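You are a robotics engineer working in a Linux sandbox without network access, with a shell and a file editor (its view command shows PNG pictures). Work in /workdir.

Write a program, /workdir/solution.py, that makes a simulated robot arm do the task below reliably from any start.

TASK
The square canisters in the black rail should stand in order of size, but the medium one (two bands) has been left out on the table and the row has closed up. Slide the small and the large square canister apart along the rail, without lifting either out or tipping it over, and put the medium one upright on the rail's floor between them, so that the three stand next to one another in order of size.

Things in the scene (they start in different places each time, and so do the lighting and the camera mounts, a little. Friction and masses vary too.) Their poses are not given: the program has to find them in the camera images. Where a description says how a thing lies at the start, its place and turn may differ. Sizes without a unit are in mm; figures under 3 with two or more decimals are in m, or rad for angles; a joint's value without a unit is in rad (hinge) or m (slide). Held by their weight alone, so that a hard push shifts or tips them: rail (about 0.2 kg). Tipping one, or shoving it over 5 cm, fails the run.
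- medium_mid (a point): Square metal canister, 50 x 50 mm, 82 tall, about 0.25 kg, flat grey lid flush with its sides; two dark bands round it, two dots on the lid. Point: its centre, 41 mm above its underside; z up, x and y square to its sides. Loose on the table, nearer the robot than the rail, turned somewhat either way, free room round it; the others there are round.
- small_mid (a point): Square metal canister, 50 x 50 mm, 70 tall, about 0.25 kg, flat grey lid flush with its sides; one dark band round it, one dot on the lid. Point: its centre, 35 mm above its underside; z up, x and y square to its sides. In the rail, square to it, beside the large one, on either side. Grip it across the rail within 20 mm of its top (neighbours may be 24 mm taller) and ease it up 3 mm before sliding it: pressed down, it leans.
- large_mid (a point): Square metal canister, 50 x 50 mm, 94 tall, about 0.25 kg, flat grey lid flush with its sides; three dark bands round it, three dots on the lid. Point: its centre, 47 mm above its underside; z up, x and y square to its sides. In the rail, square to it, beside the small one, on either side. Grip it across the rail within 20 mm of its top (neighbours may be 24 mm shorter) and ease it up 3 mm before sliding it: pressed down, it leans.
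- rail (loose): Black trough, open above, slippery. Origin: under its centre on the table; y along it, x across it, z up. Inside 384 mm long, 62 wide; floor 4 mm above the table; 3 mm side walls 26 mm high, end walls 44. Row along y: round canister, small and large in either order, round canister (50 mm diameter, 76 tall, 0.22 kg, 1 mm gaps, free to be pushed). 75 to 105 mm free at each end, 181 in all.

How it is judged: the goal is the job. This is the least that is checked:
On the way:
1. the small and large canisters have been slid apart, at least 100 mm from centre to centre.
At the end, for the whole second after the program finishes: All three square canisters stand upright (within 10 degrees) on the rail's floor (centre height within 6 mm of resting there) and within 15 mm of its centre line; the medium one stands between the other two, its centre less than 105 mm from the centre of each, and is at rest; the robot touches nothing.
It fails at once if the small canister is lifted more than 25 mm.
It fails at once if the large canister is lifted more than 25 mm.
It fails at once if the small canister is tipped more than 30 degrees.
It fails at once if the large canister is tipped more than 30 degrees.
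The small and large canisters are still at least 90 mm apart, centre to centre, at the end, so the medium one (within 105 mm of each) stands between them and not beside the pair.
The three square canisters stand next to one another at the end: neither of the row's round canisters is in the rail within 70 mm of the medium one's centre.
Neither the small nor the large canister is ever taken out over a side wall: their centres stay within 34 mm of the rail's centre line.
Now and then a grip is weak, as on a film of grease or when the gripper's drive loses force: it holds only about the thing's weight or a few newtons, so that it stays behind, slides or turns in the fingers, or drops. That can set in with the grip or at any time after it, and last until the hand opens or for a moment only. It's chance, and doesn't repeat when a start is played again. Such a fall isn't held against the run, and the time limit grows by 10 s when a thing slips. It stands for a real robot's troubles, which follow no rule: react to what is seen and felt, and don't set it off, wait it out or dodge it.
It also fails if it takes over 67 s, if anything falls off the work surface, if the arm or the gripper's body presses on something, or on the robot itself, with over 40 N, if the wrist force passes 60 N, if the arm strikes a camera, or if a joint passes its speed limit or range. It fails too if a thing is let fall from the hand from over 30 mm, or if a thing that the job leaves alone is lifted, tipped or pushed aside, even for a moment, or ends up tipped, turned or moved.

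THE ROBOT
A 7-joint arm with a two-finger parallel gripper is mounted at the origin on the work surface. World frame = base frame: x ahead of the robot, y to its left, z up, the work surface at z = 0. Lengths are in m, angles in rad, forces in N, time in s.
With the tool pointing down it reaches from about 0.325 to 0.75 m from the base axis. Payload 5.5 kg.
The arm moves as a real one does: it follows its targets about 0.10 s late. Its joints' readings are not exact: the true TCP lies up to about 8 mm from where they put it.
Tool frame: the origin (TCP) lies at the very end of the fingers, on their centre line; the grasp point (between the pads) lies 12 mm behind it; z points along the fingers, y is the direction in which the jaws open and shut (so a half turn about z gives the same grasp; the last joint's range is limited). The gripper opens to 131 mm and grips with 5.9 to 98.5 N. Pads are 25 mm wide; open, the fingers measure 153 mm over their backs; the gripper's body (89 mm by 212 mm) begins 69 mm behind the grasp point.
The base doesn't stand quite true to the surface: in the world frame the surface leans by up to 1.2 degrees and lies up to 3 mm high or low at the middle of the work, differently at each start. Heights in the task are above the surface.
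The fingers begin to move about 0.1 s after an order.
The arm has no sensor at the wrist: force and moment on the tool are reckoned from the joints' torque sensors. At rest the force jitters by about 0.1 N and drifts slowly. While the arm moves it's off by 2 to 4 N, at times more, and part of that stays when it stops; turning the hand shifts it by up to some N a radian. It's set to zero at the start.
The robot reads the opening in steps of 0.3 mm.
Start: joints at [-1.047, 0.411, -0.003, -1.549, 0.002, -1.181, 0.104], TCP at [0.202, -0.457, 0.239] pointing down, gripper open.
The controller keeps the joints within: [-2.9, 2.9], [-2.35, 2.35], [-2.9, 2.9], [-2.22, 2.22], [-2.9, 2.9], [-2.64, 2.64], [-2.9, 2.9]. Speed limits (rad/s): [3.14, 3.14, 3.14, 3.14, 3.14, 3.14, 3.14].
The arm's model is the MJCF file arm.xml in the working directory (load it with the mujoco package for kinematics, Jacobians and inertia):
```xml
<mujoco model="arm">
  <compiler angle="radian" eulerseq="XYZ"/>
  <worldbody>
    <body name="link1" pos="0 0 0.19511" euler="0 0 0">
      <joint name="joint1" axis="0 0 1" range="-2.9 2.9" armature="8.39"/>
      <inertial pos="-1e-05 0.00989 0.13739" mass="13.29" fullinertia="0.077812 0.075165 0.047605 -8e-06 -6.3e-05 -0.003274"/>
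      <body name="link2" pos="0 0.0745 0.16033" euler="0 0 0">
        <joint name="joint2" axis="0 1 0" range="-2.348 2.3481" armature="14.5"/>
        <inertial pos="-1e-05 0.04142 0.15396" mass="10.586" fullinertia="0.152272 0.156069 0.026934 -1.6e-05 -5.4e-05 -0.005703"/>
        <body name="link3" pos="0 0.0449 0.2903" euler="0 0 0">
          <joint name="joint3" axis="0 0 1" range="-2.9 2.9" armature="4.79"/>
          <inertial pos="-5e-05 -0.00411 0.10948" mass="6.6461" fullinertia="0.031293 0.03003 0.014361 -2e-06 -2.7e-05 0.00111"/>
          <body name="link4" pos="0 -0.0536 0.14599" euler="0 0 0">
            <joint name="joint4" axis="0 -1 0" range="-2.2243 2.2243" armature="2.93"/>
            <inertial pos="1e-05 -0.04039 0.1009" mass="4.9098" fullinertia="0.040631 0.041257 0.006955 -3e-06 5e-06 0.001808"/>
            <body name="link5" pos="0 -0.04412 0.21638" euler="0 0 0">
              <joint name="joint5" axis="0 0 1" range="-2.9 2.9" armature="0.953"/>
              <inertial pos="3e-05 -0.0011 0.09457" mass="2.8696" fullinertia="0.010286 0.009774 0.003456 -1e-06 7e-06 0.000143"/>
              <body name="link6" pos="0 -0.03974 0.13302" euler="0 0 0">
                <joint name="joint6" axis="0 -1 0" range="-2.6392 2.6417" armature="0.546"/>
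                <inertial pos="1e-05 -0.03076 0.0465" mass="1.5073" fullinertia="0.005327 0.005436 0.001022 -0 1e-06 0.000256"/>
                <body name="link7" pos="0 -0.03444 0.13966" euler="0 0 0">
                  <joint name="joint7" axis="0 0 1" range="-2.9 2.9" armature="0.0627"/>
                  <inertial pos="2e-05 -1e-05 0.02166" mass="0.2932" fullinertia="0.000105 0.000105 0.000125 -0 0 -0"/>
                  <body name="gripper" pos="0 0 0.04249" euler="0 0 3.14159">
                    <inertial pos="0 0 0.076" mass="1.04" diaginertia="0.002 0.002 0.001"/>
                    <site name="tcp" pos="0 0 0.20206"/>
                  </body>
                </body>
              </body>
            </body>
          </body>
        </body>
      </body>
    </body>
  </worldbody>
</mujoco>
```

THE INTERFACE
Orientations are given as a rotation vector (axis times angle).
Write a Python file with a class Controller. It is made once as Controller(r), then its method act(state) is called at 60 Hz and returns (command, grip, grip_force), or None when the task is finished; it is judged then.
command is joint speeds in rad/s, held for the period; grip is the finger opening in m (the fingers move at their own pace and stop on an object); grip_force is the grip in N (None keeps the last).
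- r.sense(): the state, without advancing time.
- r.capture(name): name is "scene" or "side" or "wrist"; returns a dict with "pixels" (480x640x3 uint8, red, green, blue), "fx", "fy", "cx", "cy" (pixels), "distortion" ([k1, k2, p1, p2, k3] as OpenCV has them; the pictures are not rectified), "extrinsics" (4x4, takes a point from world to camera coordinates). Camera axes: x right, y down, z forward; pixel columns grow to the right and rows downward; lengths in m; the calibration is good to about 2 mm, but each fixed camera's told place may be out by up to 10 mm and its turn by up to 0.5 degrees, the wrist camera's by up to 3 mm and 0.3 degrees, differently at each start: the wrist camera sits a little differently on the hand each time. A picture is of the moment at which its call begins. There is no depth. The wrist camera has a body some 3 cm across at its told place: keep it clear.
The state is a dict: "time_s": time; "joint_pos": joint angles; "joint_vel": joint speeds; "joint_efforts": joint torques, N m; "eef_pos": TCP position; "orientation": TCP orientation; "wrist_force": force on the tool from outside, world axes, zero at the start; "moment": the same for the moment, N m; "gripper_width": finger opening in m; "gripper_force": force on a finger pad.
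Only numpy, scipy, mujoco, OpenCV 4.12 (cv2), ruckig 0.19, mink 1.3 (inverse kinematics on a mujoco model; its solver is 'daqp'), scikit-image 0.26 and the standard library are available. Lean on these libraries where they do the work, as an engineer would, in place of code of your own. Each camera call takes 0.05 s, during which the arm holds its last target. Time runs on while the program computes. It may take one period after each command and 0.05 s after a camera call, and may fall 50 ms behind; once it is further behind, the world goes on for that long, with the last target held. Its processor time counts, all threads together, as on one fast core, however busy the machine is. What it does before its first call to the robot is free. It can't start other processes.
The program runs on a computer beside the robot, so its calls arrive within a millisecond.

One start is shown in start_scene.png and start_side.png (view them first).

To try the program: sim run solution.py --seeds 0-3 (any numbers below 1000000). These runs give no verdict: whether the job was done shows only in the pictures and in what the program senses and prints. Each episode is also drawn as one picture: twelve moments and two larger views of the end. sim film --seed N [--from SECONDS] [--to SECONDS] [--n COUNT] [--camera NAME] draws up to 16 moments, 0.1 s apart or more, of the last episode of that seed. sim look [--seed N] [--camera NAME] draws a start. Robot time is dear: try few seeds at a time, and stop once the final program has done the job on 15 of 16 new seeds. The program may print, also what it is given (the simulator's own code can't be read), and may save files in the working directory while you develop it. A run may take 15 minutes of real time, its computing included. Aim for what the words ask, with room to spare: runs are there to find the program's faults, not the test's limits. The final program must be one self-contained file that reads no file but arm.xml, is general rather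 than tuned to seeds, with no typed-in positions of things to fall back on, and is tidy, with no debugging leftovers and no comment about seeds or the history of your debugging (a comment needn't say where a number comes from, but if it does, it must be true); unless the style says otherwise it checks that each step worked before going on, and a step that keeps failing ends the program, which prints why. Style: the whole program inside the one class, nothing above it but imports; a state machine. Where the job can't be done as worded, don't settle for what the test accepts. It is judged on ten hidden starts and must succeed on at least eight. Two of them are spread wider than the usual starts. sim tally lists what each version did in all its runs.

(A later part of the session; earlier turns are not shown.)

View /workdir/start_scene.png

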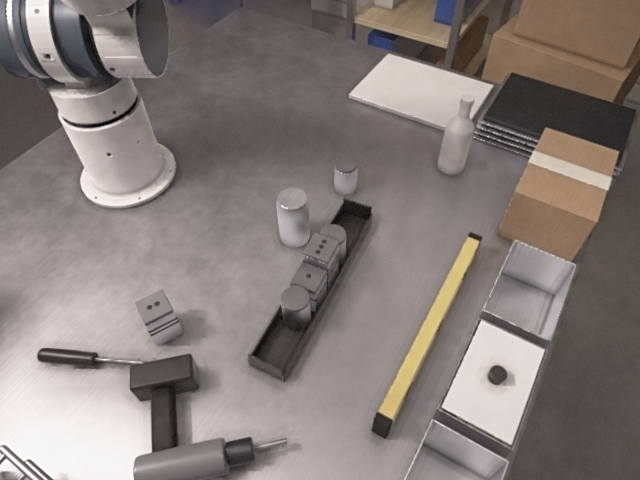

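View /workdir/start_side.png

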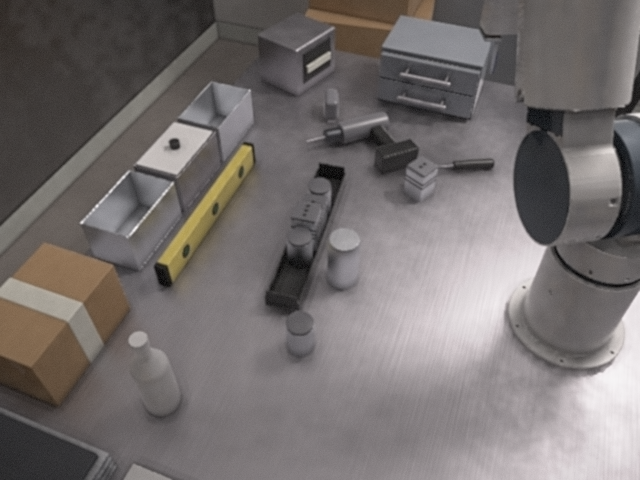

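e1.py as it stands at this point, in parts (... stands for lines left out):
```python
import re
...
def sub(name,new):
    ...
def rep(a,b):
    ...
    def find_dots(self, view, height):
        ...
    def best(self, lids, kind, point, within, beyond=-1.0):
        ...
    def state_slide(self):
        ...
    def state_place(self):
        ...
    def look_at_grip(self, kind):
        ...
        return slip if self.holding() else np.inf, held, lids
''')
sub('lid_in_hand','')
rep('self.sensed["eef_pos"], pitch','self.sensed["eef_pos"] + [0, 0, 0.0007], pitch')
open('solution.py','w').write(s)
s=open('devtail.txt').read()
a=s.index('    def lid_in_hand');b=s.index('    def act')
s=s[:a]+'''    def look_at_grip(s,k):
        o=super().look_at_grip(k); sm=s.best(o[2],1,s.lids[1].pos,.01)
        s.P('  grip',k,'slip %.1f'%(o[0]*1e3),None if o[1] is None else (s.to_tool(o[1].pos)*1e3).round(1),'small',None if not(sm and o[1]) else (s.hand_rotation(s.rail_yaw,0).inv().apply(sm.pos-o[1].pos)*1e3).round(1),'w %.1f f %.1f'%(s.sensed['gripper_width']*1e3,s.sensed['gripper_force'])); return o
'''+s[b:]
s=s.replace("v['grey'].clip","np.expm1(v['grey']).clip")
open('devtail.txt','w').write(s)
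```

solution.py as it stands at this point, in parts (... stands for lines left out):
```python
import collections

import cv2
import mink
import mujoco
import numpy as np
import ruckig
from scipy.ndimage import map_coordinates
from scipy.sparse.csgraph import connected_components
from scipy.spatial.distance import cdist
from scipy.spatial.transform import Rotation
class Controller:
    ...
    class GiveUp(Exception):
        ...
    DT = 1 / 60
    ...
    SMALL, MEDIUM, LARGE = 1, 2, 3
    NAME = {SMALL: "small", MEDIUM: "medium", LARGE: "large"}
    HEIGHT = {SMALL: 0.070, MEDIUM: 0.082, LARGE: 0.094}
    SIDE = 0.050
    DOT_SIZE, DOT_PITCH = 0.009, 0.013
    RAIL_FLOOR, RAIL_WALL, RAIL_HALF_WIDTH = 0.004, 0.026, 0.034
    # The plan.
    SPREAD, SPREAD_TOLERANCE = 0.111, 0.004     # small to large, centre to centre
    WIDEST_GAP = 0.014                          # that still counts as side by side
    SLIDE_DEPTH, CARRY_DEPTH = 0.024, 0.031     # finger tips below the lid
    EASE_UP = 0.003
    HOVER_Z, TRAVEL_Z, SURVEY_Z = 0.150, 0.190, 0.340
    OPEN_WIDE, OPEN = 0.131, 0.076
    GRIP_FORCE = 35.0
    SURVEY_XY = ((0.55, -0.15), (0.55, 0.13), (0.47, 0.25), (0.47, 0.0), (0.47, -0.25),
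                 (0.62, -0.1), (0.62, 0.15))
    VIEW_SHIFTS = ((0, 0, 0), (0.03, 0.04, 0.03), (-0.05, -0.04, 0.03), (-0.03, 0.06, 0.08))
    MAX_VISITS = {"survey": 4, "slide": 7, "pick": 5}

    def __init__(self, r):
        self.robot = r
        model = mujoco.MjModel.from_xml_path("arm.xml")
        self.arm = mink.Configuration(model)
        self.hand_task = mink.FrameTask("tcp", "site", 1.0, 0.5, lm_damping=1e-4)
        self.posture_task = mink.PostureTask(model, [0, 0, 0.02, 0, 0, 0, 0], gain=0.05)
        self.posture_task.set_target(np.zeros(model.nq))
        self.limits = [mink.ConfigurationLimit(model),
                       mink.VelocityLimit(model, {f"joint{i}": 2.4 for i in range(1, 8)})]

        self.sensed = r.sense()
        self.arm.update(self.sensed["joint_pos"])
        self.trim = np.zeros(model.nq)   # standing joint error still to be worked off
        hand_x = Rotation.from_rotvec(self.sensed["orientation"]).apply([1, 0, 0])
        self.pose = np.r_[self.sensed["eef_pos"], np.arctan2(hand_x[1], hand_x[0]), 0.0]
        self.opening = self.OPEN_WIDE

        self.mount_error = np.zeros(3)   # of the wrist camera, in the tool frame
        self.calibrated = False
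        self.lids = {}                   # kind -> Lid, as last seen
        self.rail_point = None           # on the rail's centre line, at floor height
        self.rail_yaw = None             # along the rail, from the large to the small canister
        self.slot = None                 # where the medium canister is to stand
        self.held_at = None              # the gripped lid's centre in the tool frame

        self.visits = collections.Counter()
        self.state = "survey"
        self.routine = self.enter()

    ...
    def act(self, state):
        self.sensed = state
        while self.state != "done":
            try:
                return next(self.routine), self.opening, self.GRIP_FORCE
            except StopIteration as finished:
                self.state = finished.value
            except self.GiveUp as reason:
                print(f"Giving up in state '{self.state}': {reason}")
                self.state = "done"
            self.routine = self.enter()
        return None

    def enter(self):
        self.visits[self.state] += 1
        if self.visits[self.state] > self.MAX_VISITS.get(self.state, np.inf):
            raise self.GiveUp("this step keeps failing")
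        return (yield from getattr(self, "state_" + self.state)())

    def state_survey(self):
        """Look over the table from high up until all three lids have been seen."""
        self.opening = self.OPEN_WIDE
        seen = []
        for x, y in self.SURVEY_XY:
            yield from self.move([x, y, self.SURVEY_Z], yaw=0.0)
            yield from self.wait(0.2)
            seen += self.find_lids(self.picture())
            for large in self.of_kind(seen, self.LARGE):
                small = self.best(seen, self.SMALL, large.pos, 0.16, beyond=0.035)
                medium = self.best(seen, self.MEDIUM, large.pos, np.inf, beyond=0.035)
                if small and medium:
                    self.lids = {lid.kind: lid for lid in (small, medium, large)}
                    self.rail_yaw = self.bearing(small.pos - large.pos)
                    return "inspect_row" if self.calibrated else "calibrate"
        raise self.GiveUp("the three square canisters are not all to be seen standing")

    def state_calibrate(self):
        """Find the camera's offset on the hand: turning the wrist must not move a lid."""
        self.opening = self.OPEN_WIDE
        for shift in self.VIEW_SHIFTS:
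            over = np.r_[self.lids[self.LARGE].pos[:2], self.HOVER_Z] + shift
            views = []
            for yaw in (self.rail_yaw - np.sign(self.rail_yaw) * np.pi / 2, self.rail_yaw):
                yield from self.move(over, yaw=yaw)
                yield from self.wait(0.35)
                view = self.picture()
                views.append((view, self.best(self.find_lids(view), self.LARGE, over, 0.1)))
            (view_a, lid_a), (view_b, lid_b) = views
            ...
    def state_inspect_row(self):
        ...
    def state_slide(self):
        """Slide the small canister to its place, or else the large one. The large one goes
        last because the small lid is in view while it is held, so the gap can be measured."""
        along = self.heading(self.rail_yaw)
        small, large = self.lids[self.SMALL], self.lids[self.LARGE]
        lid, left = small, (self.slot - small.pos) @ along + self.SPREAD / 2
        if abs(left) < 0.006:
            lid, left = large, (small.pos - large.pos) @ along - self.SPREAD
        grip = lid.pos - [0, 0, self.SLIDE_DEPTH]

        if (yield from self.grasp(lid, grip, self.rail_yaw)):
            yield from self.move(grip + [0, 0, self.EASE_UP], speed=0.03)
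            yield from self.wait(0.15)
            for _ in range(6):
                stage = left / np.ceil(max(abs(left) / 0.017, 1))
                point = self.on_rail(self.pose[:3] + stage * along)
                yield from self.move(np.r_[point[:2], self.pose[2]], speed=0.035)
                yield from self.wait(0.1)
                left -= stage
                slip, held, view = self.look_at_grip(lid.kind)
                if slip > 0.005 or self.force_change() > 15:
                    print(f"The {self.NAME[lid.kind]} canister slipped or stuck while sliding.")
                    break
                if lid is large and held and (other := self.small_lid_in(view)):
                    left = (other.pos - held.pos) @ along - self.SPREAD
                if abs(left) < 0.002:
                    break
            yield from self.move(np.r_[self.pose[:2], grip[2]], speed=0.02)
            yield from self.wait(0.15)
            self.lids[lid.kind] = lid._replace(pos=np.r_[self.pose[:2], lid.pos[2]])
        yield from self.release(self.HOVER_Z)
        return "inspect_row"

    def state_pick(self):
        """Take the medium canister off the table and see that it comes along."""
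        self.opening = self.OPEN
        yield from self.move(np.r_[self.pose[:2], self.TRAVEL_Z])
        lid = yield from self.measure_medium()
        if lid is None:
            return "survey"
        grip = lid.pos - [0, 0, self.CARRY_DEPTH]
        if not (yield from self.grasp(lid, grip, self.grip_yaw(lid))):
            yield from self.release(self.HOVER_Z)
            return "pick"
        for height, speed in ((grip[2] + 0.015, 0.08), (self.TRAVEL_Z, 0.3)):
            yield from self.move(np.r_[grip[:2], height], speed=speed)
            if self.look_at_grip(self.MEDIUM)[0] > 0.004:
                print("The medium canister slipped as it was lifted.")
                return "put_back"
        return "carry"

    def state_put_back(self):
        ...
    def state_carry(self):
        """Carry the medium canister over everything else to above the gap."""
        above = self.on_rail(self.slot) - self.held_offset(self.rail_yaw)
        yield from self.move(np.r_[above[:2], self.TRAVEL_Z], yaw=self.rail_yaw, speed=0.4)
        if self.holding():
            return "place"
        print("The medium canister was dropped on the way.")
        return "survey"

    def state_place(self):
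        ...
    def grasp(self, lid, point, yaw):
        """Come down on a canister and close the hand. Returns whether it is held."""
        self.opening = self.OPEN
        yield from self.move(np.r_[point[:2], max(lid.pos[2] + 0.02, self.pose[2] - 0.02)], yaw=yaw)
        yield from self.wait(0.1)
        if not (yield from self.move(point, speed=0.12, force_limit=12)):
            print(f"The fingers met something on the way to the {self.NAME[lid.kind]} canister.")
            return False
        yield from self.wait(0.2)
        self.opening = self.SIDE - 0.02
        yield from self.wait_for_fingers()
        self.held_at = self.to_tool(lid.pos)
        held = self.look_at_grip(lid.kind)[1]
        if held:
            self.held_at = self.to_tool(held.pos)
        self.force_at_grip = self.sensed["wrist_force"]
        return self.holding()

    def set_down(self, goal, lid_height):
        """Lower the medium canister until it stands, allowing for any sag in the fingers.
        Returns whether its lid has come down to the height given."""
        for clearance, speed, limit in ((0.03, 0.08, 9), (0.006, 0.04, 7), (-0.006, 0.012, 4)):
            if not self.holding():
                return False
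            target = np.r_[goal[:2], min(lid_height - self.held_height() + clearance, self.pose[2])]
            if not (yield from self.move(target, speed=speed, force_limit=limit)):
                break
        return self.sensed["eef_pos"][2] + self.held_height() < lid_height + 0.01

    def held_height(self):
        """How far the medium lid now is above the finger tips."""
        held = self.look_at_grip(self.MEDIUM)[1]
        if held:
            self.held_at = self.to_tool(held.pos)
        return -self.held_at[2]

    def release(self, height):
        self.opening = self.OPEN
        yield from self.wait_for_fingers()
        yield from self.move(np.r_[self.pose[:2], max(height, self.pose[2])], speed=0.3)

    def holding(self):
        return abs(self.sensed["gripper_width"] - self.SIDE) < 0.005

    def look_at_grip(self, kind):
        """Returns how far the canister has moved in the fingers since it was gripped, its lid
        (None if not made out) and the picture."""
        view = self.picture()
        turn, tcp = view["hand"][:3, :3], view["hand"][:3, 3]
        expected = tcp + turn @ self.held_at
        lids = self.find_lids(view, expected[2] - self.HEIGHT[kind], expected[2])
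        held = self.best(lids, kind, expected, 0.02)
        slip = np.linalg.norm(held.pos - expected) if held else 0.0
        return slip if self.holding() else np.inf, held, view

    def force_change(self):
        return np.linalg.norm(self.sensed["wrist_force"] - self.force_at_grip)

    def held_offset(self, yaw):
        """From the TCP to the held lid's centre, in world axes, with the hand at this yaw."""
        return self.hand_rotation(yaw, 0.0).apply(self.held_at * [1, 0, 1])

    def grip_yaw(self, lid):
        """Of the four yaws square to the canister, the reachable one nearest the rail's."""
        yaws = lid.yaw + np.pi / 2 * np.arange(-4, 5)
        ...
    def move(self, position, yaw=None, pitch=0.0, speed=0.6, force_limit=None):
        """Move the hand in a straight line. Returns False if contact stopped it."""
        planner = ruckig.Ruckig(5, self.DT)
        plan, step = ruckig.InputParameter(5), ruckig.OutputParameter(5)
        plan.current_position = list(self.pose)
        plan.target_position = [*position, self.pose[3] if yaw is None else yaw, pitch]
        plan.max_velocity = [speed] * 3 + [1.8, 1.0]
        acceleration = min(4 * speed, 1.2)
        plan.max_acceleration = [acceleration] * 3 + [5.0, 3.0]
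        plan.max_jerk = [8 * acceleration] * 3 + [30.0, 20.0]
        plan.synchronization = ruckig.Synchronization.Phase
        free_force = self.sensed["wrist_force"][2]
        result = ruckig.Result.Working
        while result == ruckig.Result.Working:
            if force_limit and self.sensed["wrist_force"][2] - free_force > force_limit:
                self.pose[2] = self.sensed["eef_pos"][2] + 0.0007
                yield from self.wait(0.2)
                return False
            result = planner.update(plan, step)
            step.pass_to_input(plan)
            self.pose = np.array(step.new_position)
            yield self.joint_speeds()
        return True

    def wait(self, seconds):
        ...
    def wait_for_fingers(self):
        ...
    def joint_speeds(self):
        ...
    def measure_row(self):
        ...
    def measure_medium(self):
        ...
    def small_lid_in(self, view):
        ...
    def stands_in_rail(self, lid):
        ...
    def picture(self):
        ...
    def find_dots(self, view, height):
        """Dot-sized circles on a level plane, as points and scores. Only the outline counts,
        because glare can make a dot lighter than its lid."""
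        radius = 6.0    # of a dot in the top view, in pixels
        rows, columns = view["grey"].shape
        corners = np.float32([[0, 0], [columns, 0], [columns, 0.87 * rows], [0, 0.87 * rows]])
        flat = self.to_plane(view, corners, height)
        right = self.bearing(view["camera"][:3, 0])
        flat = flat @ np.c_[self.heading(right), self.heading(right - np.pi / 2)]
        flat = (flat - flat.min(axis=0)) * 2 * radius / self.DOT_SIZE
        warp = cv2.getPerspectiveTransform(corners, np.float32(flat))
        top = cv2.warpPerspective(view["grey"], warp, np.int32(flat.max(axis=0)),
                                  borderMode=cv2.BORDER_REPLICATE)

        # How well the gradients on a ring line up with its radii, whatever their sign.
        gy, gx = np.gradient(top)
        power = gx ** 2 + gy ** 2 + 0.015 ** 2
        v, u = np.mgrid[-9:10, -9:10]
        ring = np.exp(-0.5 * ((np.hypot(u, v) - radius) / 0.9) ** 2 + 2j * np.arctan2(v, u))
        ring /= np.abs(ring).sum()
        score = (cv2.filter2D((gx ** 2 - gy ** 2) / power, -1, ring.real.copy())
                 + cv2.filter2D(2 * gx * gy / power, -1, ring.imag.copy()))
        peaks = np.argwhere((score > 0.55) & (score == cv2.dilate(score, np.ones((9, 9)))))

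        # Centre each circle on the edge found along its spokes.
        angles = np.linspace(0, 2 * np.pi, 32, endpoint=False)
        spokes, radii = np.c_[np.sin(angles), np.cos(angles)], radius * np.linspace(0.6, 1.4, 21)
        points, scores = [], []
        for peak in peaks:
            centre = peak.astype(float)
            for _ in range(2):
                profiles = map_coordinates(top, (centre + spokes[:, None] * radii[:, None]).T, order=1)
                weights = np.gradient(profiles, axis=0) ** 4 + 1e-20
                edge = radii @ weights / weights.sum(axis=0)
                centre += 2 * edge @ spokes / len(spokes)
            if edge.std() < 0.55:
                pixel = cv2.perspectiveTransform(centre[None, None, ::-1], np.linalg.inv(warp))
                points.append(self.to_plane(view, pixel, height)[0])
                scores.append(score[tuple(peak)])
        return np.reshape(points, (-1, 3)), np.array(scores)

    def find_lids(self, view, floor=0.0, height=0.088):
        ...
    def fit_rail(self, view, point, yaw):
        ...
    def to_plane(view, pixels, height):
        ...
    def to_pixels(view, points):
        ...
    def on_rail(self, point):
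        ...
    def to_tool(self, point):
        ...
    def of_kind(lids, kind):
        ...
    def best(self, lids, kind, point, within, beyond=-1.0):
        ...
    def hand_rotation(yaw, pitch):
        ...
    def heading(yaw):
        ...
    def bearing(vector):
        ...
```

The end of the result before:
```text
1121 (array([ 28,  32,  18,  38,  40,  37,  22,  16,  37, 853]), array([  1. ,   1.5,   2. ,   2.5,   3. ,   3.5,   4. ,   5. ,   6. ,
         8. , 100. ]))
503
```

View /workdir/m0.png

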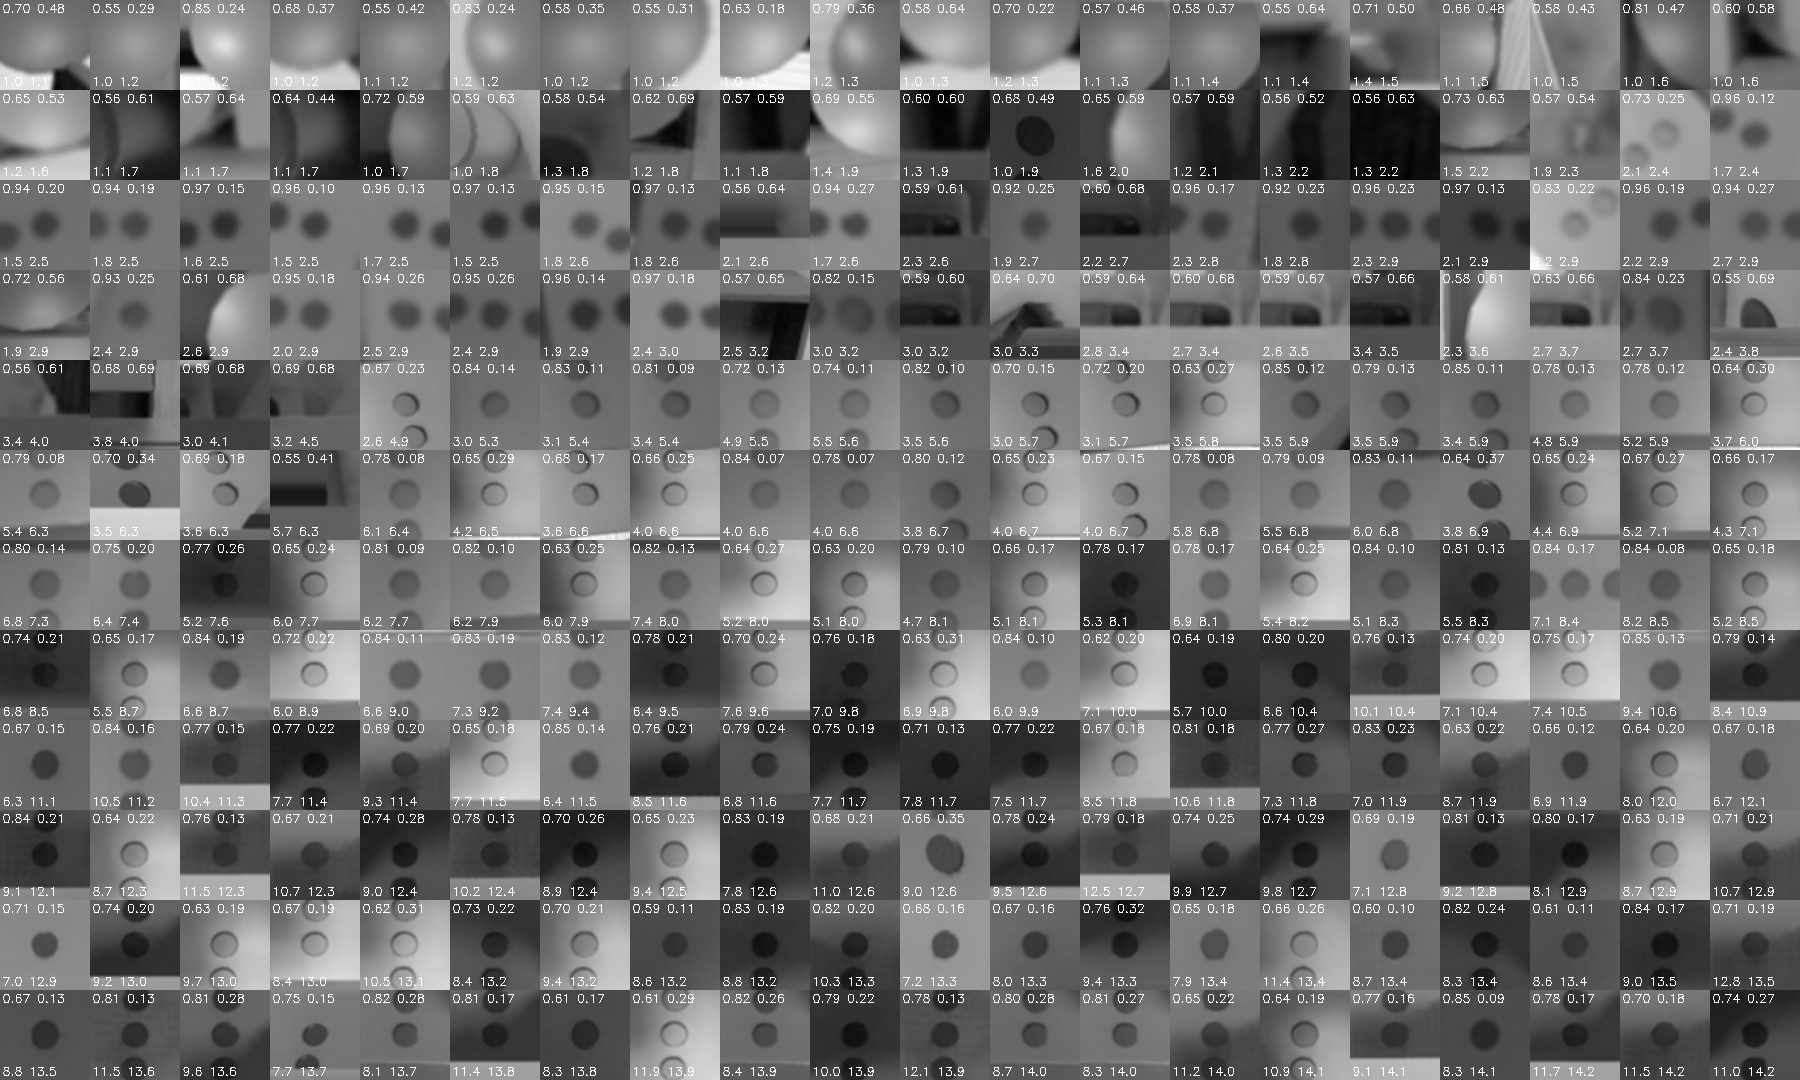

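```bash
cd /workdir; cat ed.py > e3.py; cat >> e3.py <<'E'
rep('score > 0.55','score > 0.5')
rep('''                weights = np.gradient(profiles, axis=0) ** 4 + 1e-20
''','''                slopes = np.abs(np.gradient(profiles, axis=0))
                weights = slopes ** 4 + 1e-20
''')
rep('''            if edge.std() < 0.55:
''','''            steepness = slopes.mean(axis=1)
            if edge.std() < 0.45 and steepness.max() > 1.9 * steepness[[0, -1]].mean():
''')
rep('        # Centre each circle on the edge found along its spokes.\n','''        # Centre each circle on the edge found along its spokes. That edge must be round and
        # sharp, which rules out the soft highlights on domed lids.
''')
sub('state_survey','''
    def state_survey(self):
        """Look over the table from high up until all three lids have been seen."""
        self.opening = self.OPEN_WIDE
        self.lids.pop(self.MEDIUM, None)
        seen = []
        for x, y in itertools.islice(self.survey_points, len(self.SURVEY_XY)):
            yield from self.move([x, y, self.SURVEY_Z], yaw=0.0)
            yield from self.wait(0.2)
            lids = self.find_lids(self.picture())
            seen += lids
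            for large in self.of_kind(lids, self.LARGE):
                small = self.best(lids, self.SMALL, large.pos, 0.07, beyond=0.035)
                if small and not self.lids:
                    self.lids = {self.SMALL: small, self.LARGE: large}
                    self.rail_yaw = self.bearing(small.pos - large.pos)
            if self.lids:
                medium = self.best(seen, self.MEDIUM, self.lids[self.LARGE].pos, np.inf, beyond=0.035)
                if medium:
                    self.lids[self.MEDIUM] = medium
                    return "inspect_row" if self.calibrated else "calibrate"
        raise self.GiveUp("the medium canister is nowhere to be seen standing upright" if self.lids
                          else "the small and large canisters are nowhere to be seen")
''')
rep('import collections\n','import collections\nimport itertools\n')
rep('''        self.lids = {}   ''','''        self.survey_points = itertools.cycle(self.SURVEY_XY)
        self.lids = {}   ''')
rep('''in the tool frame

        self.visits''','''in the tool frame
        self.force_at_grip = None

        self.visits''')
rep('mink.ConfigurationLimit(model)','mink.ConfigurationLimit(model, min_distance_from_limits=0.03)')
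rep('if slip > 0.005 or','if slip > 0.004 or')
rep('grip[2]], speed=0.02)','grip[2]], speed=0.012, force_limit=7)')
rep('''        yield from self.wait(0.2)
        self.opening = self.SIDE - 0.02''','''        yield from self.wait(0.2)
        if np.linalg.norm(self.sensed["eef_pos"] - point) > 0.008:
            print(f"The hand did not reach the {self.NAME[lid.kind]} canister.")
            return False
        self.opening = self.SIDE - 0.02''')
rep('''Returns False if contact stopped it."""''','''With a force limit it is a guarded descent, which
        stops and returns False on contact or if the canister in the hand is lost."""''')
rep('''        free_force = self.sensed["wrist_force"][2]
''','''        free_force, was_holding = self.sensed["wrist_force"][2], self.holding()
''')
rep('''            if force_limit and self.sensed["wrist_force"][2] - free_force > force_limit:
''','''            if force_limit and (self.sensed["wrist_force"][2] - free_force > force_limit
                                or self.holding() != was_holding):
''')
rep('''        return self.sensed["eef_pos"][2] + self.held_height() < lid_height + 0.01''','''        return self.sensed["eef_pos"][2] + self.held_height() < lid_height + 0.01''')
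open('solution.py','w').write(s)
E
python e3.py
cat > inj.txt <<'E'
Base2=Controller
class Controller(Base2):
    def act(s,st):
        o=super().act(st)
        if o is None: return o
        t=st['time_s']
        if not hasattr(s,'t0') and s.state==STATE and (s.state!='pick' or (s.holding() and st['eef_pos'][2]>.1)): s.t0=t
        if hasattr(s,'t0') and DELAY<t-s.t0<DELAY+.35: return o[0],0.058,o[2]
        return o
E
mk(){ (cat solution.py devtail.txt; echo "STATE='$1';DELAY=$2"; cat inj.txt) > inj_$3.py; }
mk carry 0.3 a; mk carry 0.6 b; mk place 0.1 c; mk pick 0.1 d
(sim run inj_a.py --seeds 20 > a.txt; sim run inj_b.py --seeds 21-22 > b.txt;  sim run inj_c.py --seeds 23 > c.txt; sim run inj_d.py --seeds 24 > d.txt); cat a.txt b.txt c.txt d.txt | grep -v 'row S'
```

```text
seed 20: ran (37.25 s)
  peaks (forces smoothed over 0.04 s; joint_speed as a share of its limit): {'wrist_N': 3.74, 'joint_speed': 0.64}
  printed:
    The medium canister was dropped on the way.
    Giving up in state 'survey': the medium canister is nowhere to be seen standing upright
     survey@0.0 calibrate@1.4 inspect_row@4.5 slide@5.3 inspect_row@12.3 slide@13.2 inspect_row@19.8 pick@20.5 carry@25.9 survey@26.9
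    data/d_18048929.pk mount [ 0.0378 -0.4744  0.    ] medium 
seed 20 drawn, picture: /workdir/pics/film_22_20.png
1 run
seed 21: ran (40.5 s)
  peaks (forces smoothed over 0.04 s; joint_speed as a share of its limit): {'wrist_N': 3.83, 'joint_speed': 0.58}
  printed:
    28.82   grip 2 slip 3.6 [ -2.7   0.6 -27.2] w 49.8 f 34.9
    The medium canister was dropped on the way.
    Giving up in state 'survey': the medium canister is nowhere to be seen standing upright
     survey@0.0 calibrate@3.8 inspect_row@7.1 slide@7.8 inspect_row@14.8 slide@15.8 inspect_row@22.3 pick@23.0 carry@28.8 survey@30.2
    data/d_18151920.pk mount [-1.0406 -0.8494  0.    ] medium 
seed 22: ran (37.38 s)
  peaks (forces smoothed over 0.04 s; joint_speed as a share of its limit): {'wrist_N': 12.55, 'joint_speed': 0.57}
  printed:
    17.60 FORCE DIP slide
    17.83   grip 3 slip 3.9 [ -1.2   0.5 -19.4] w 49.8 f 35.0
    24.60   grip 2 slip 3.3 [ -1.4   0.1 -27.7] w 49.8 f 34.9
    25.23   grip 2 slip 2.7 [ -0.1  -0.2 -30. ] w 49.8 f 34.9
    The medium canister was dropped on the way.
    Giving up in state 'survey': the medium canister is nowhere to be seen standing upright
     survey@0.0 calibrate@1.4 inspect_row@4.5 slide@5.3 inspect_row@12.3 slide@13.3 inspect_row@19.9 pick@20.6 carry@26.1 survey@27.1
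    data/d_18146808.pk mount [ 0.9105 -1.1221  0.    ] medium 
seed 21 drawn, picture: /workdir/pics/film_24_21.png
seed 22 drawn, picture: /workdir/pics/film_24_22.png
2 run
seed 23: ran (72.52 s)
  peaks (forces smoothed over 0.04 s; joint_speed as a share of its limit): {'wrist_N': 6.89, 'joint_speed': 0.75}
  printed:
    16.35 FORCE DIP slide
    16.88   grip 3 slip 7.2 [ -1.5   0.6 -16.6] w 49.8 f 35.0
    The large canister slipped or stuck while sliding.
    31.32   grip 2 slip 2.9 [ -1.    0.3 -28.8] w 49.8 f 35.0
    33.72   grip 2 slip 5.3 [ -0.7   0.2 -26.1] w 52.4 f 0.0
    Giving up in state 'survey': this step keeps failing
     survey@0.0 calibrate@1.4 inspect_row@4.7 slide@5.4 inspect_row@12.4 slide@13.3 inspect_row@18.8 slide@19.4 inspect_row@25.7 pick@26.4 carry@32.1 place@33.5 inspect_row@34.9 survey@35.7 inspect_row@42.2 pick@44.0 survey@48.6 inspect_row@50.4 pick@52.2 survey@56.9 inspect_row@64.7 pick@66.5 survey@71.2
    data/d_18330235.pk mount [ 1.2264 -1.2038  0.    ] medium 
seed 23 drawn, picture: /workdir/pics/film_25_23.png
1 run
seed 24: ran (51.08 s)
  peaks (forces smoothed over 0.04 s; joint_speed as a share of its limit): {'wrist_N': 4.98, 'joint_speed': 0.57}
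  printed:
    10.32 FORCE DIP slide
    11.88   grip 1 slip 12.5 [-13.6   0.5 -24. ] w 50.1 f 4.7
    The small canister slipped or stuck while sliding.
    17.32   grip 1 slip 2.5 [ -1.8   0.7 -24.1] w 49.8 f 35.0
    35.08   grip 2 slip 0.0 None w 49.8 f 34.9
    35.93   grip 2 slip inf None w 57.9 f 0.0
    The medium canister slipped as it was lifted.
    Giving up in state 'survey': the medium canister is nowhere to be seen standing upright
     survey@0.0 calibrate@3.8 inspect_row@7.2 slide@7.9 inspect_row@14.0 slide@14.9 inspect_row@21.9 slide@22.9 inspect_row@29.4 pick@30.1 put_back@35.9 pick@36.5 survey@40.5
    data/d_18497904.pk mount [-1.6909  2.2839  0.    ] medium 
seed 24 drawn, picture: /workdir/pics/film_26_24.png
1 run
```

View /workdir/pics/film_25_23.png

```bash
cd /workdir; python - <<'E'
import pickle,cv2,numpy as np
rows=[]
for f,t0 in (('18048929',27),('18151920',30.3),('18146808',27.2),('18330235',35),('18497904',37)):
    L,P=pickle.load(open(f'data/d_{f}.pk','rb'))
    Q=[p for p in P if p[0]>t0]; Q=[Q[i] for i in ((0,1,2,4) if f!='18497904' else (0,4,5,6))]
    r=[]
    for p in Q:
        g=p[2]['grey'][:400].copy(); cv2.putText(g,f'{p[0]:.1f} {p[1]}',(10,30),0,1,255,2); r.append(g)
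    rows.append(np.hstack(r))
cv2.imwrite('m0.png',cv2.resize(np.vstack(rows),None,fx=.75,fy=.75,interpolation=cv2.INTER_AREA))
E
```

View /workdir/m0.png

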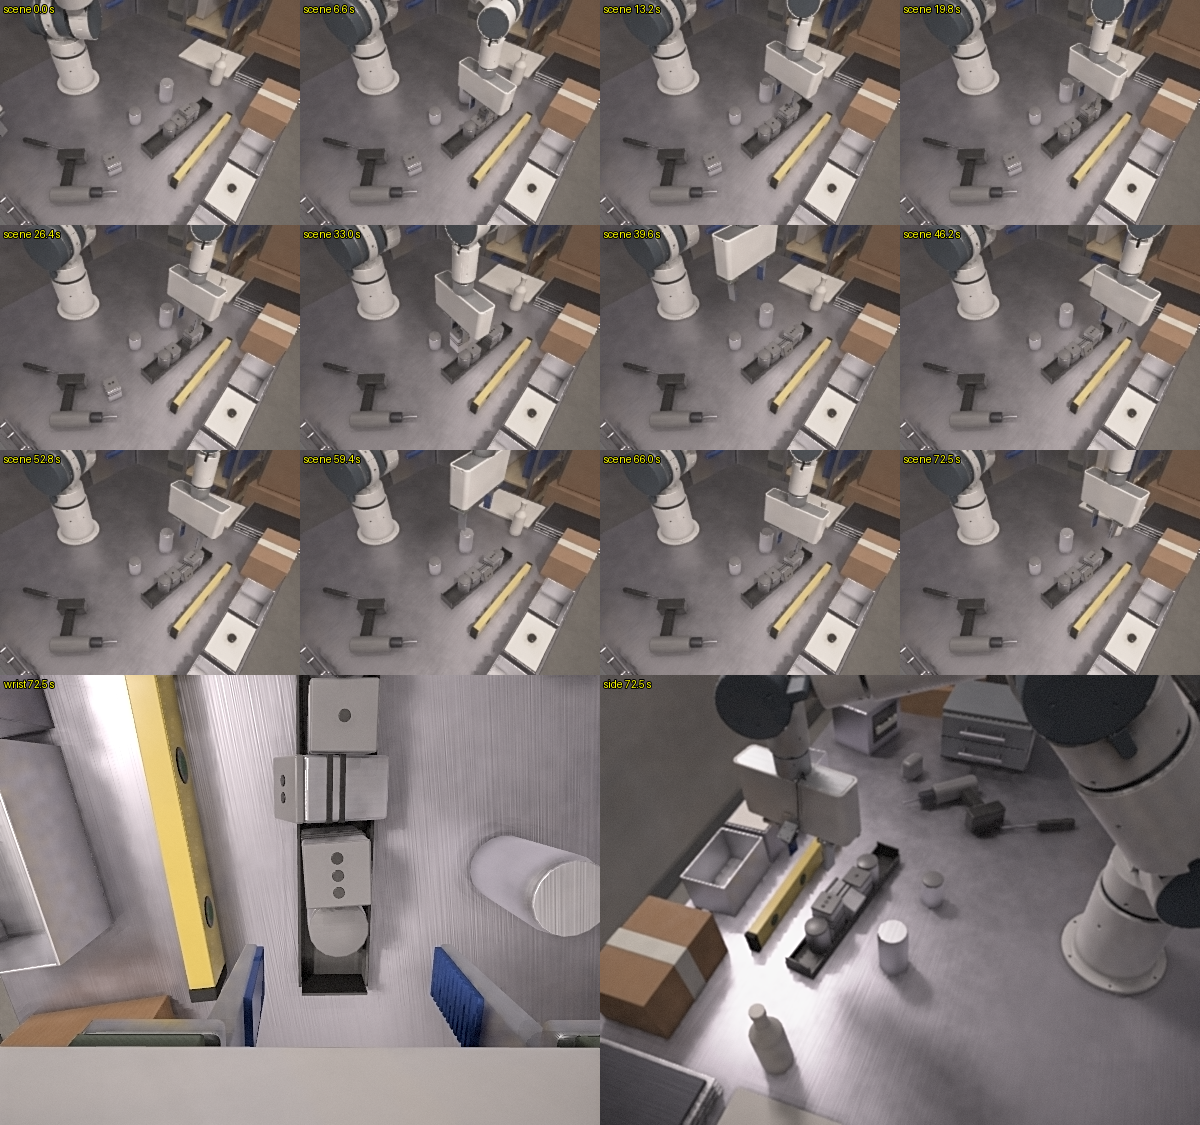

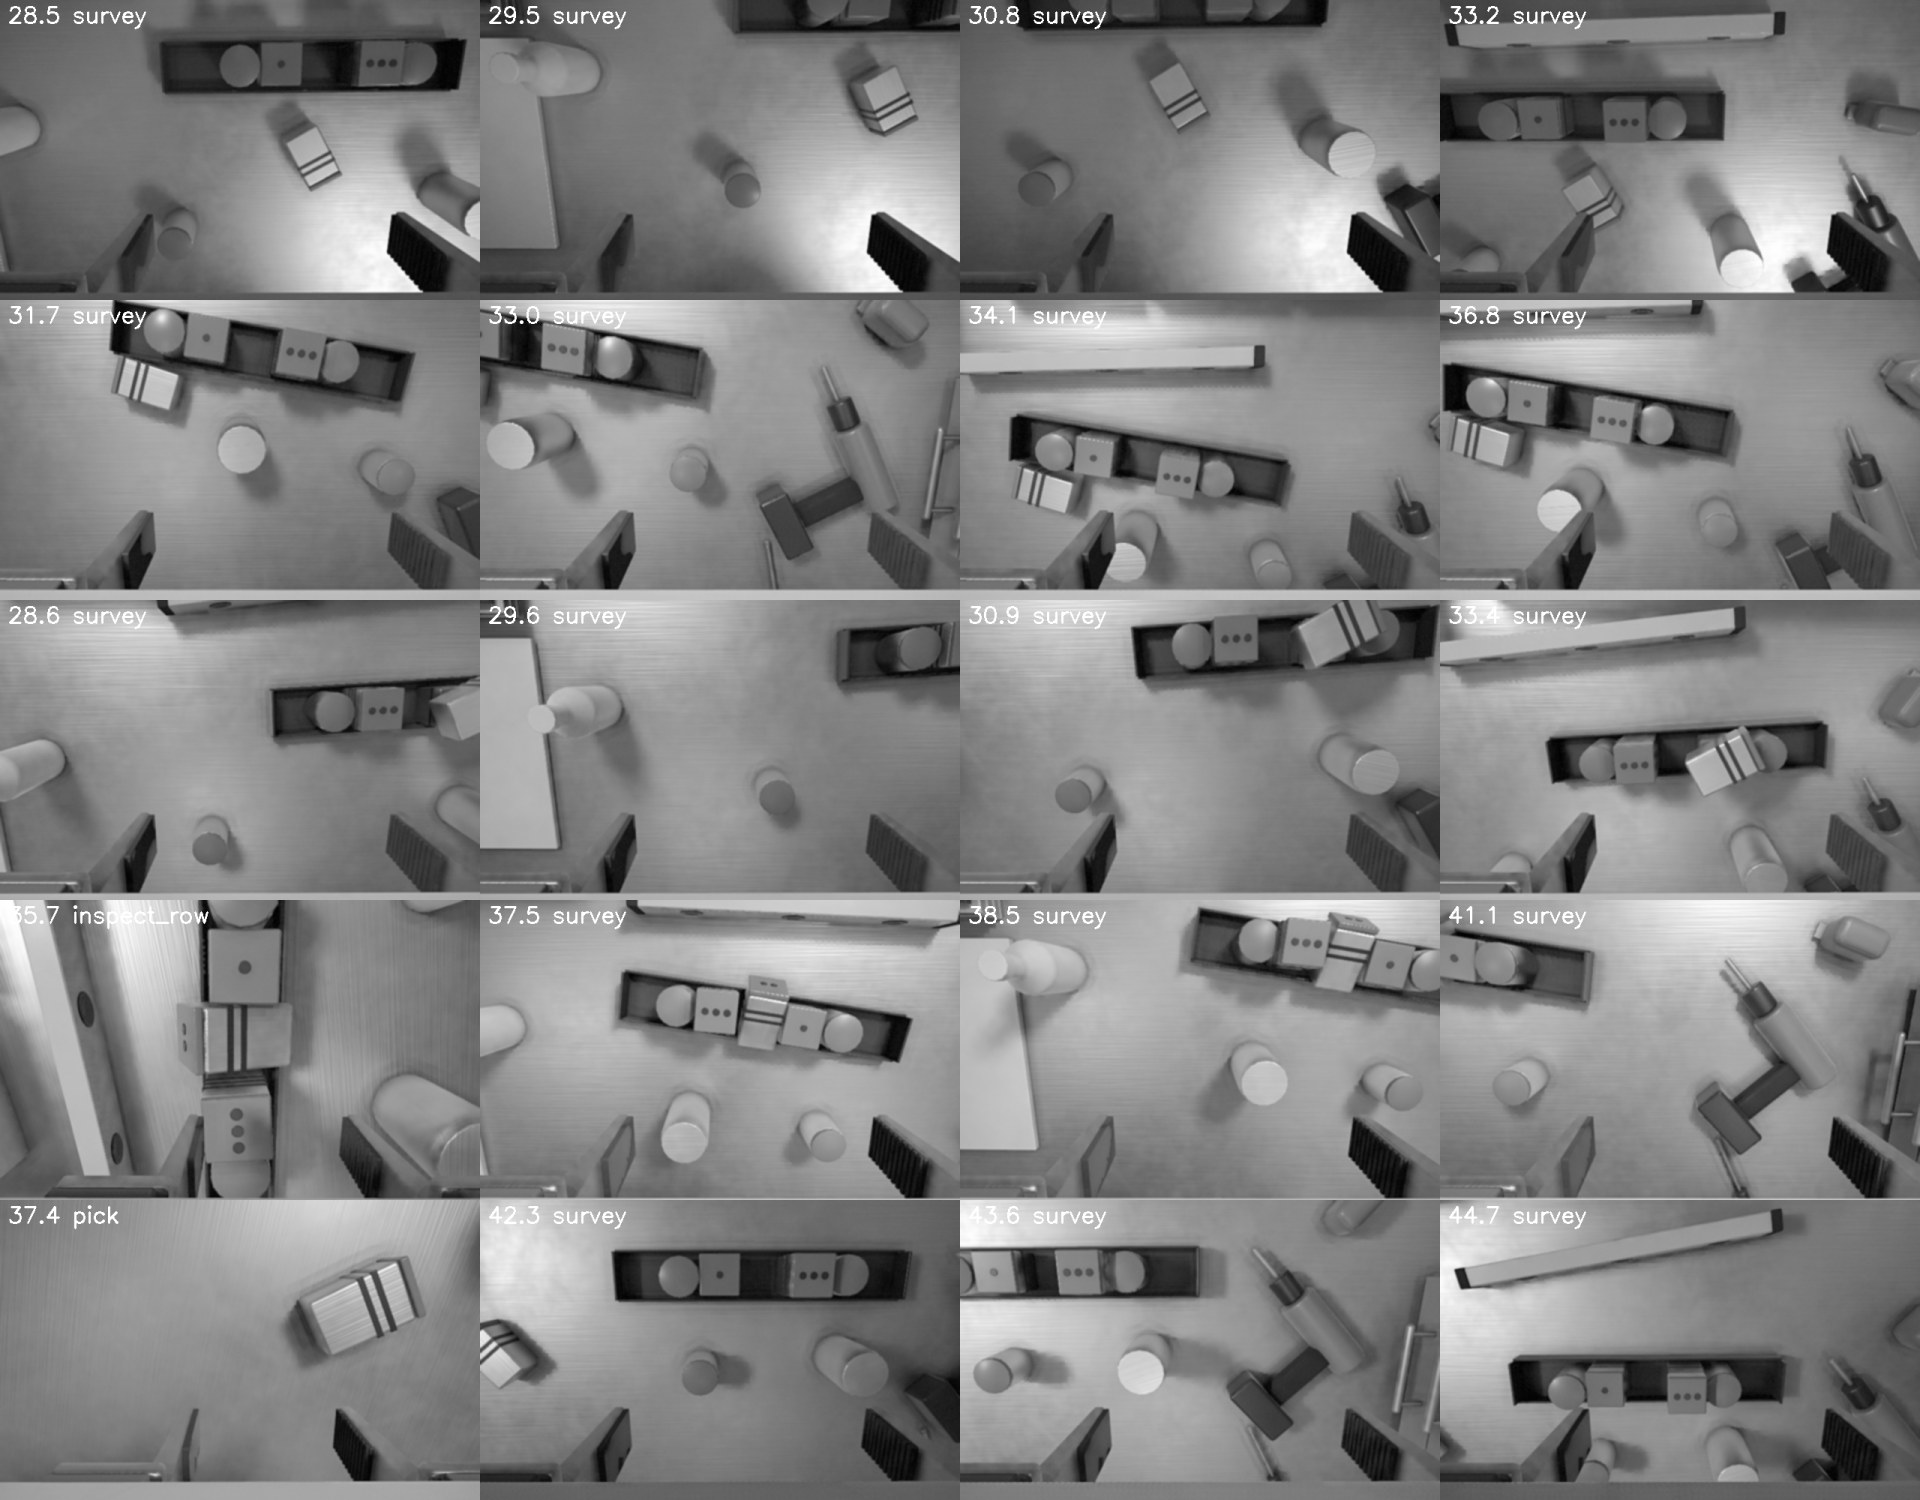

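```bash
cd /workdir; python - <<'E'
import pickle,glob,numpy as np
np.set_printoptions(precision=1,suppress=True,linewidth=220)
for f in sorted(glob.glob('data/d_*')):
    L,P=pickle.load(open(f,'rb'))
    h=(abs(L[:,12]-.05)<.0012)&(L[:,13]>0.5)
    e=np.flatnonzero(np.diff(np.r_[0,h,0])).reshape(-1,2)
    for a,b in e:
        if b-a<20: continue
        F=L[a+4:b-3,13]; bad=np.flatnonzero(F<.85*F.max())
        if len(bad) or F.max()<30: print(f[-11:],'grip %.1f-%.1f'%(L[a,0],L[b-1,0]),'dip %.2f-%.2f'%(L[a+4+bad[0],0],L[a+4+bad[-1],0]),F[max(bad[0]-2,0):bad[-1]+4][:40])
E
```

```text
17418779.pk grip 22.3-27.8 dip 23.42-23.47 [44.8 44.8 37.9 30.9 28.  26.7 45.  45.  45. ]
17751383.pk grip 10.1-13.6 dip 10.37-10.95 [35.  35.  26.2 17.5 14.4 13.  12.4 12.2 12.  11.9 11.9 11.9 11.9 11.9 11.9 11.9 11.9 11.9 11.9 11.9 11.9 11.9 11.9 11.9 11.9 11.9 11.9 11.9 11.9 11.9 11.9 11.9 11.9 11.9 11.9 11.9 11.9 11.9 35.  35. ]
17751383.pk grip 17.6-21.0 dip 19.23-20.98 [31.6 30.1 29.3 29.  28.8 28.7 28.7 28.7 28.7 28.7 28.7 28.7 28.7 28.7 28.7 28.7 28.7 28.7 28.7 28.7 28.7 28.7 28.7 28.7 28.7 28.7 28.7 28.7 28.7 28.7 28.7 28.7 28.7 28.7 28.7 28.7 28.7 28.7 28.7 28.7]
18146808.pk grip 15.2-18.8 dip 17.62-17.72 [34.9 34.9 26.8 19.6 16.8 15.5 15.  14.7 14.6 35.  35.  35. ]
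18330235.pk grip 15.2-17.7 dip 16.37-16.47 [35.  35.  27.6 20.8 18.1 16.9 16.4 16.1 16.  35.  35.  35. ]
18497904.pk grip 10.2-12.8 dip 10.38-12.78 [35.  35.  14.7  8.6  6.3  5.4  5.   4.9  4.8  4.7  4.7  4.7  4.7  4.7  4.7  4.7  4.7  4.7  4.7  4.7  4.7  4.7  4.7  4.7  4.7  4.7  4.7  4.7  4.7  4.7  4.7  4.7  4.7  4.7  4.7  4.7  4.7  4.7  4.7  4.7]
```

```bash
cd /workdir; cat ed.py > e4.py; cat >> e4.py <<'E'
rep('GRIP_FORCE = 35.0','GRIP_FORCE, FIRM_GRIP_FORCE = 35.0, 90.0\n    SLIP_LIMIT = 0.002                          # of a held lid, across the line of sight')
rep('''        self.opening = self.OPEN_WIDE

        self.mount''','''        self.opening, self.grip_force = self.OPEN_WIDE, self.GRIP_FORCE

        self.mount''')
rep('self.force_at_grip = None\n','self.force_at_grip = None        # wrist force as the grip closed; None with the hand open\n')
rep('''        self.sensed = state
''','''        self.sensed = state
        if state["gripper_force"] < 0.8 * self.GRIP_FORCE:
            self.tighten_grip()
''')
rep('self.opening, self.GRIP_FORCE\n','self.opening, self.grip_force\n')
rep('''    def release(self, height):
        self.opening = self.OPEN
''','''    def tighten_grip(self):
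        if self.force_at_grip is not None:
            self.grip_force = self.FIRM_GRIP_FORCE

    def release(self, height):
        self.opening, self.grip_force, self.force_at_grip = self.OPEN, self.GRIP_FORCE, None
''')
sub('look_at_grip','''
    def look_at_grip(self, kind):
        """Look at the canister in the hand, and grip harder if it has begun to move. Returns
        whether it has slipped, its lid (None if not made out) and the picture."""
        view = self.picture()
        expected = view["hand"][:3, 3] + view["hand"][:3, :3] @ self.held_at
        lids = self.find_lids(view, expected[2] - self.HEIGHT[kind], expected[2])
        held = self.best(lids, kind, expected, 0.02)
        slip = 0.0
        if held:
            sight = held.pos - view["camera"][:3, 3]
            slip = np.linalg.norm(np.cross(held.pos - expected, sight)) / np.linalg.norm(sight)
        if slip > self.SLIP_LIMIT / 2:
            self.tighten_grip()
        return slip > self.SLIP_LIMIT or not self.holding(), held, view
''')
rep('slip, held, view = ','slipped, held, view = ')
rep('if slip > 0.004 or','if slipped or')
rep('self.look_at_grip(self.MEDIUM)[0] > 0.004:','self.look_at_grip(self.MEDIUM)[0]:')
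rep('''        print("The medium canister was dropped on the way.")
''','''        print("The medium canister was dropped on the way.")
        yield from self.release(self.TRAVEL_Z)
''')
rep('''        if lid is None:
            return "survey"''','''        if lid is None:
            print("The medium canister is not standing where it was expected.")
            return "survey"''')
rep('{"survey": 4,','{"survey": 3,')
rep('"this step keeps failing"','f"still no success after {self.MAX_VISITS[self.state]} tries"')
open('solution.py','w').write(s)
s=open('devtail.txt').read()
a=s.index('    def look_at_grip');b=s.index('    def act')
s=s[:a]+'''    def look_at_grip(s,k):
        o=super().look_at_grip(k)
        if (o[0] and s.force_at_grip is not None) or o[1] is None: s.P('  grip',k,o[0],None if o[1] is None else (s.to_tool(o[1].pos)*1e3).round(1),'w %.1f f %.1f'%(s.sensed['gripper_width']*1e3,s.sensed['gripper_force']))
        return o
    def tighten_grip(s):
        g=s.grip_force; super().tighten_grip()
        if g!=s.grip_force: s.P('TIGHTEN',s.state,s.sensed['gripper_force'])
'''+s[b:]
open('devtail.txt','w').write(s)
E
python e4.py; cat solution.py devtail.txt > dev.py; mkdir -p old; mv data/d_* old/; sim run dev.py --seeds 30-37 | grep -v 'drawn\|row S'
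cat > dips.py <<'E'
import pickle,glob,numpy as np
np.set_printoptions(precision=0,suppress=True,linewidth=220)
for f in sorted(glob.glob('data/d_*')):
    L,P=pickle.load(open(f,'rb'))
    h=(abs(L[:,12]-.05)<.0012)&(L[:,13]>0.5)
    for a,b in np.flatnonzero(np.diff(np.r_[0,h,0])).reshape(-1,2):
        if b-a<20: continue
        F=L[a+4:b-3,13]; bad=np.flatnonzero(abs(F-35)>2)
        if len(bad): print(f[-11:],'grip %.1f-%.1f'%(L[a,0],L[b-1,0]),'from %.2f'%(L[a+4+bad[0],0]),F[max(bad[0]-2,0)::2][:45])
E
python dips.py
```

```text
seed 30: ran (35.62 s)
  peaks (forces smoothed over 0.04 s; joint_speed as a share of its limit): {'wrist_N': 8.02, 'joint_speed': 0.57}
  printed:
    Done: the three stand in order, with gaps of 3 and 8 mm.
     survey@0.0 calibrate@1.4 inspect_row@4.7 slide@5.4 inspect_row@12.4 slide@13.4 inspect_row@20.0 pick@20.7 carry@26.5 place@27.9 inspect_row@33.5
    data/d_18759834.pk mount [ 1.1984 -0.3892  0.    ] medium 
seed 31: ran (36.8 s)
  peaks (forces smoothed over 0.04 s; joint_speed as a share of its limit): {'wrist_N': 5.04, 'joint_speed': 0.57}
  printed:
    Done: the three stand in order, with gaps of 3 and 8 mm.
     survey@0.0 calibrate@2.8 inspect_row@5.9 slide@6.6 inspect_row@13.6 slide@14.6 inspect_row@21.1 pick@21.8 carry@27.6 place@28.9 inspect_row@34.6
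    data/d_18756708.pk mount [-1.3286 -2.9451  0.    ] medium 
seed 32: ran (34.33 s)
  peaks (forces smoothed over 0.04 s; joint_speed as a share of its limit): {'wrist_N': 4.91, 'joint_speed': 0.57}
  printed:
    Done: the three stand in order, with gaps of 5 and 6 mm.
     survey@0.0 calibrate@1.4 inspect_row@4.5 slide@5.3 inspect_row@12.2 slide@13.2 inspect_row@19.7 pick@20.4 carry@25.9 place@26.7 inspect_row@32.2
    data/d_18760993.pk mount [0.2758 0.0575 0.    ] medium 
seed 33: ran (40.8 s)
  peaks (forces smoothed over 0.04 s; joint_speed as a share of its limit): {'wrist_N': 4.54, 'joint_speed': 0.57}
  printed:
    Done: the three stand in order, with gaps of 4 and 7 mm.
     survey@0.0 calibrate@6.4 inspect_row@9.8 slide@10.5 inspect_row@17.6 slide@18.5 inspect_row@25.1 pick@25.8 carry@31.6 place@32.9 inspect_row@38.6
    data/d_18777984.pk mount [-2.5198 -0.4005  0.    ] medium 
seed 34: ran (36.12 s)
  peaks (forces smoothed over 0.04 s; joint_speed as a share of its limit): {'wrist_N': 5.43, 'joint_speed': 0.57}
  printed:
    Done: the three stand in order, with gaps of 6 and 4 mm.
     survey@0.0 calibrate@2.8 inspect_row@5.9 slide@6.6 inspect_row@13.7 slide@14.7 inspect_row@21.2 pick@21.9 carry@27.5 place@28.5 inspect_row@34.0
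    data/d_18883807.pk mount [2.0325 0.2462 0.    ] medium 
seed 35: ran (34.8 s)
  peaks (forces smoothed over 0.04 s; joint_speed as a share of its limit): {'wrist_N': 5.52, 'joint_speed': 0.57}
  printed:
    Done: the three stand in order, with gaps of 4 and 7 mm.
     survey@0.0 calibrate@1.4 inspect_row@4.6 slide@5.3 inspect_row@12.3 slide@13.2 inspect_row@19.8 pick@20.6 carry@26.1 place@27.1 inspect_row@32.7
    data/d_18877606.pk mount [ 2.5454 -0.6029  0.    ] medium 
seed 36: ran (36.15 s)
  peaks (forces smoothed over 0.04 s; joint_speed as a share of its limit): {'wrist_N': 4.19, 'joint_speed': 0.57}
  printed:
    Done: the three stand in order, with gaps of 5 and 6 mm.
     survey@0.0 calibrate@2.8 inspect_row@5.9 slide@6.6 inspect_row@13.7 slide@14.6 inspect_row@21.2 pick@21.9 carry@27.4 place@28.4 inspect_row@34.0
    data/d_18882526.pk mount [-0.4373 -1.6045  0.    ] medium 
seed 37: ran (37.03 s)
  peaks (forces smoothed over 0.04 s; joint_speed as a share of its limit): {'wrist_N': 4.46, 'joint_speed': 0.57}
  printed:
    Done: the three stand in order, with gaps of 4 and 7 mm.
     survey@0.0 calibrate@2.8 inspect_row@6.0 slide@6.7 inspect_row@13.8 slide@14.7 inspect_row@21.3 pick@22.1 carry@27.9 place@29.2 inspect_row@34.9
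    data/d_18900008.pk mount [ 0.5863 -0.1159  0.    ] medium 
8 run
```

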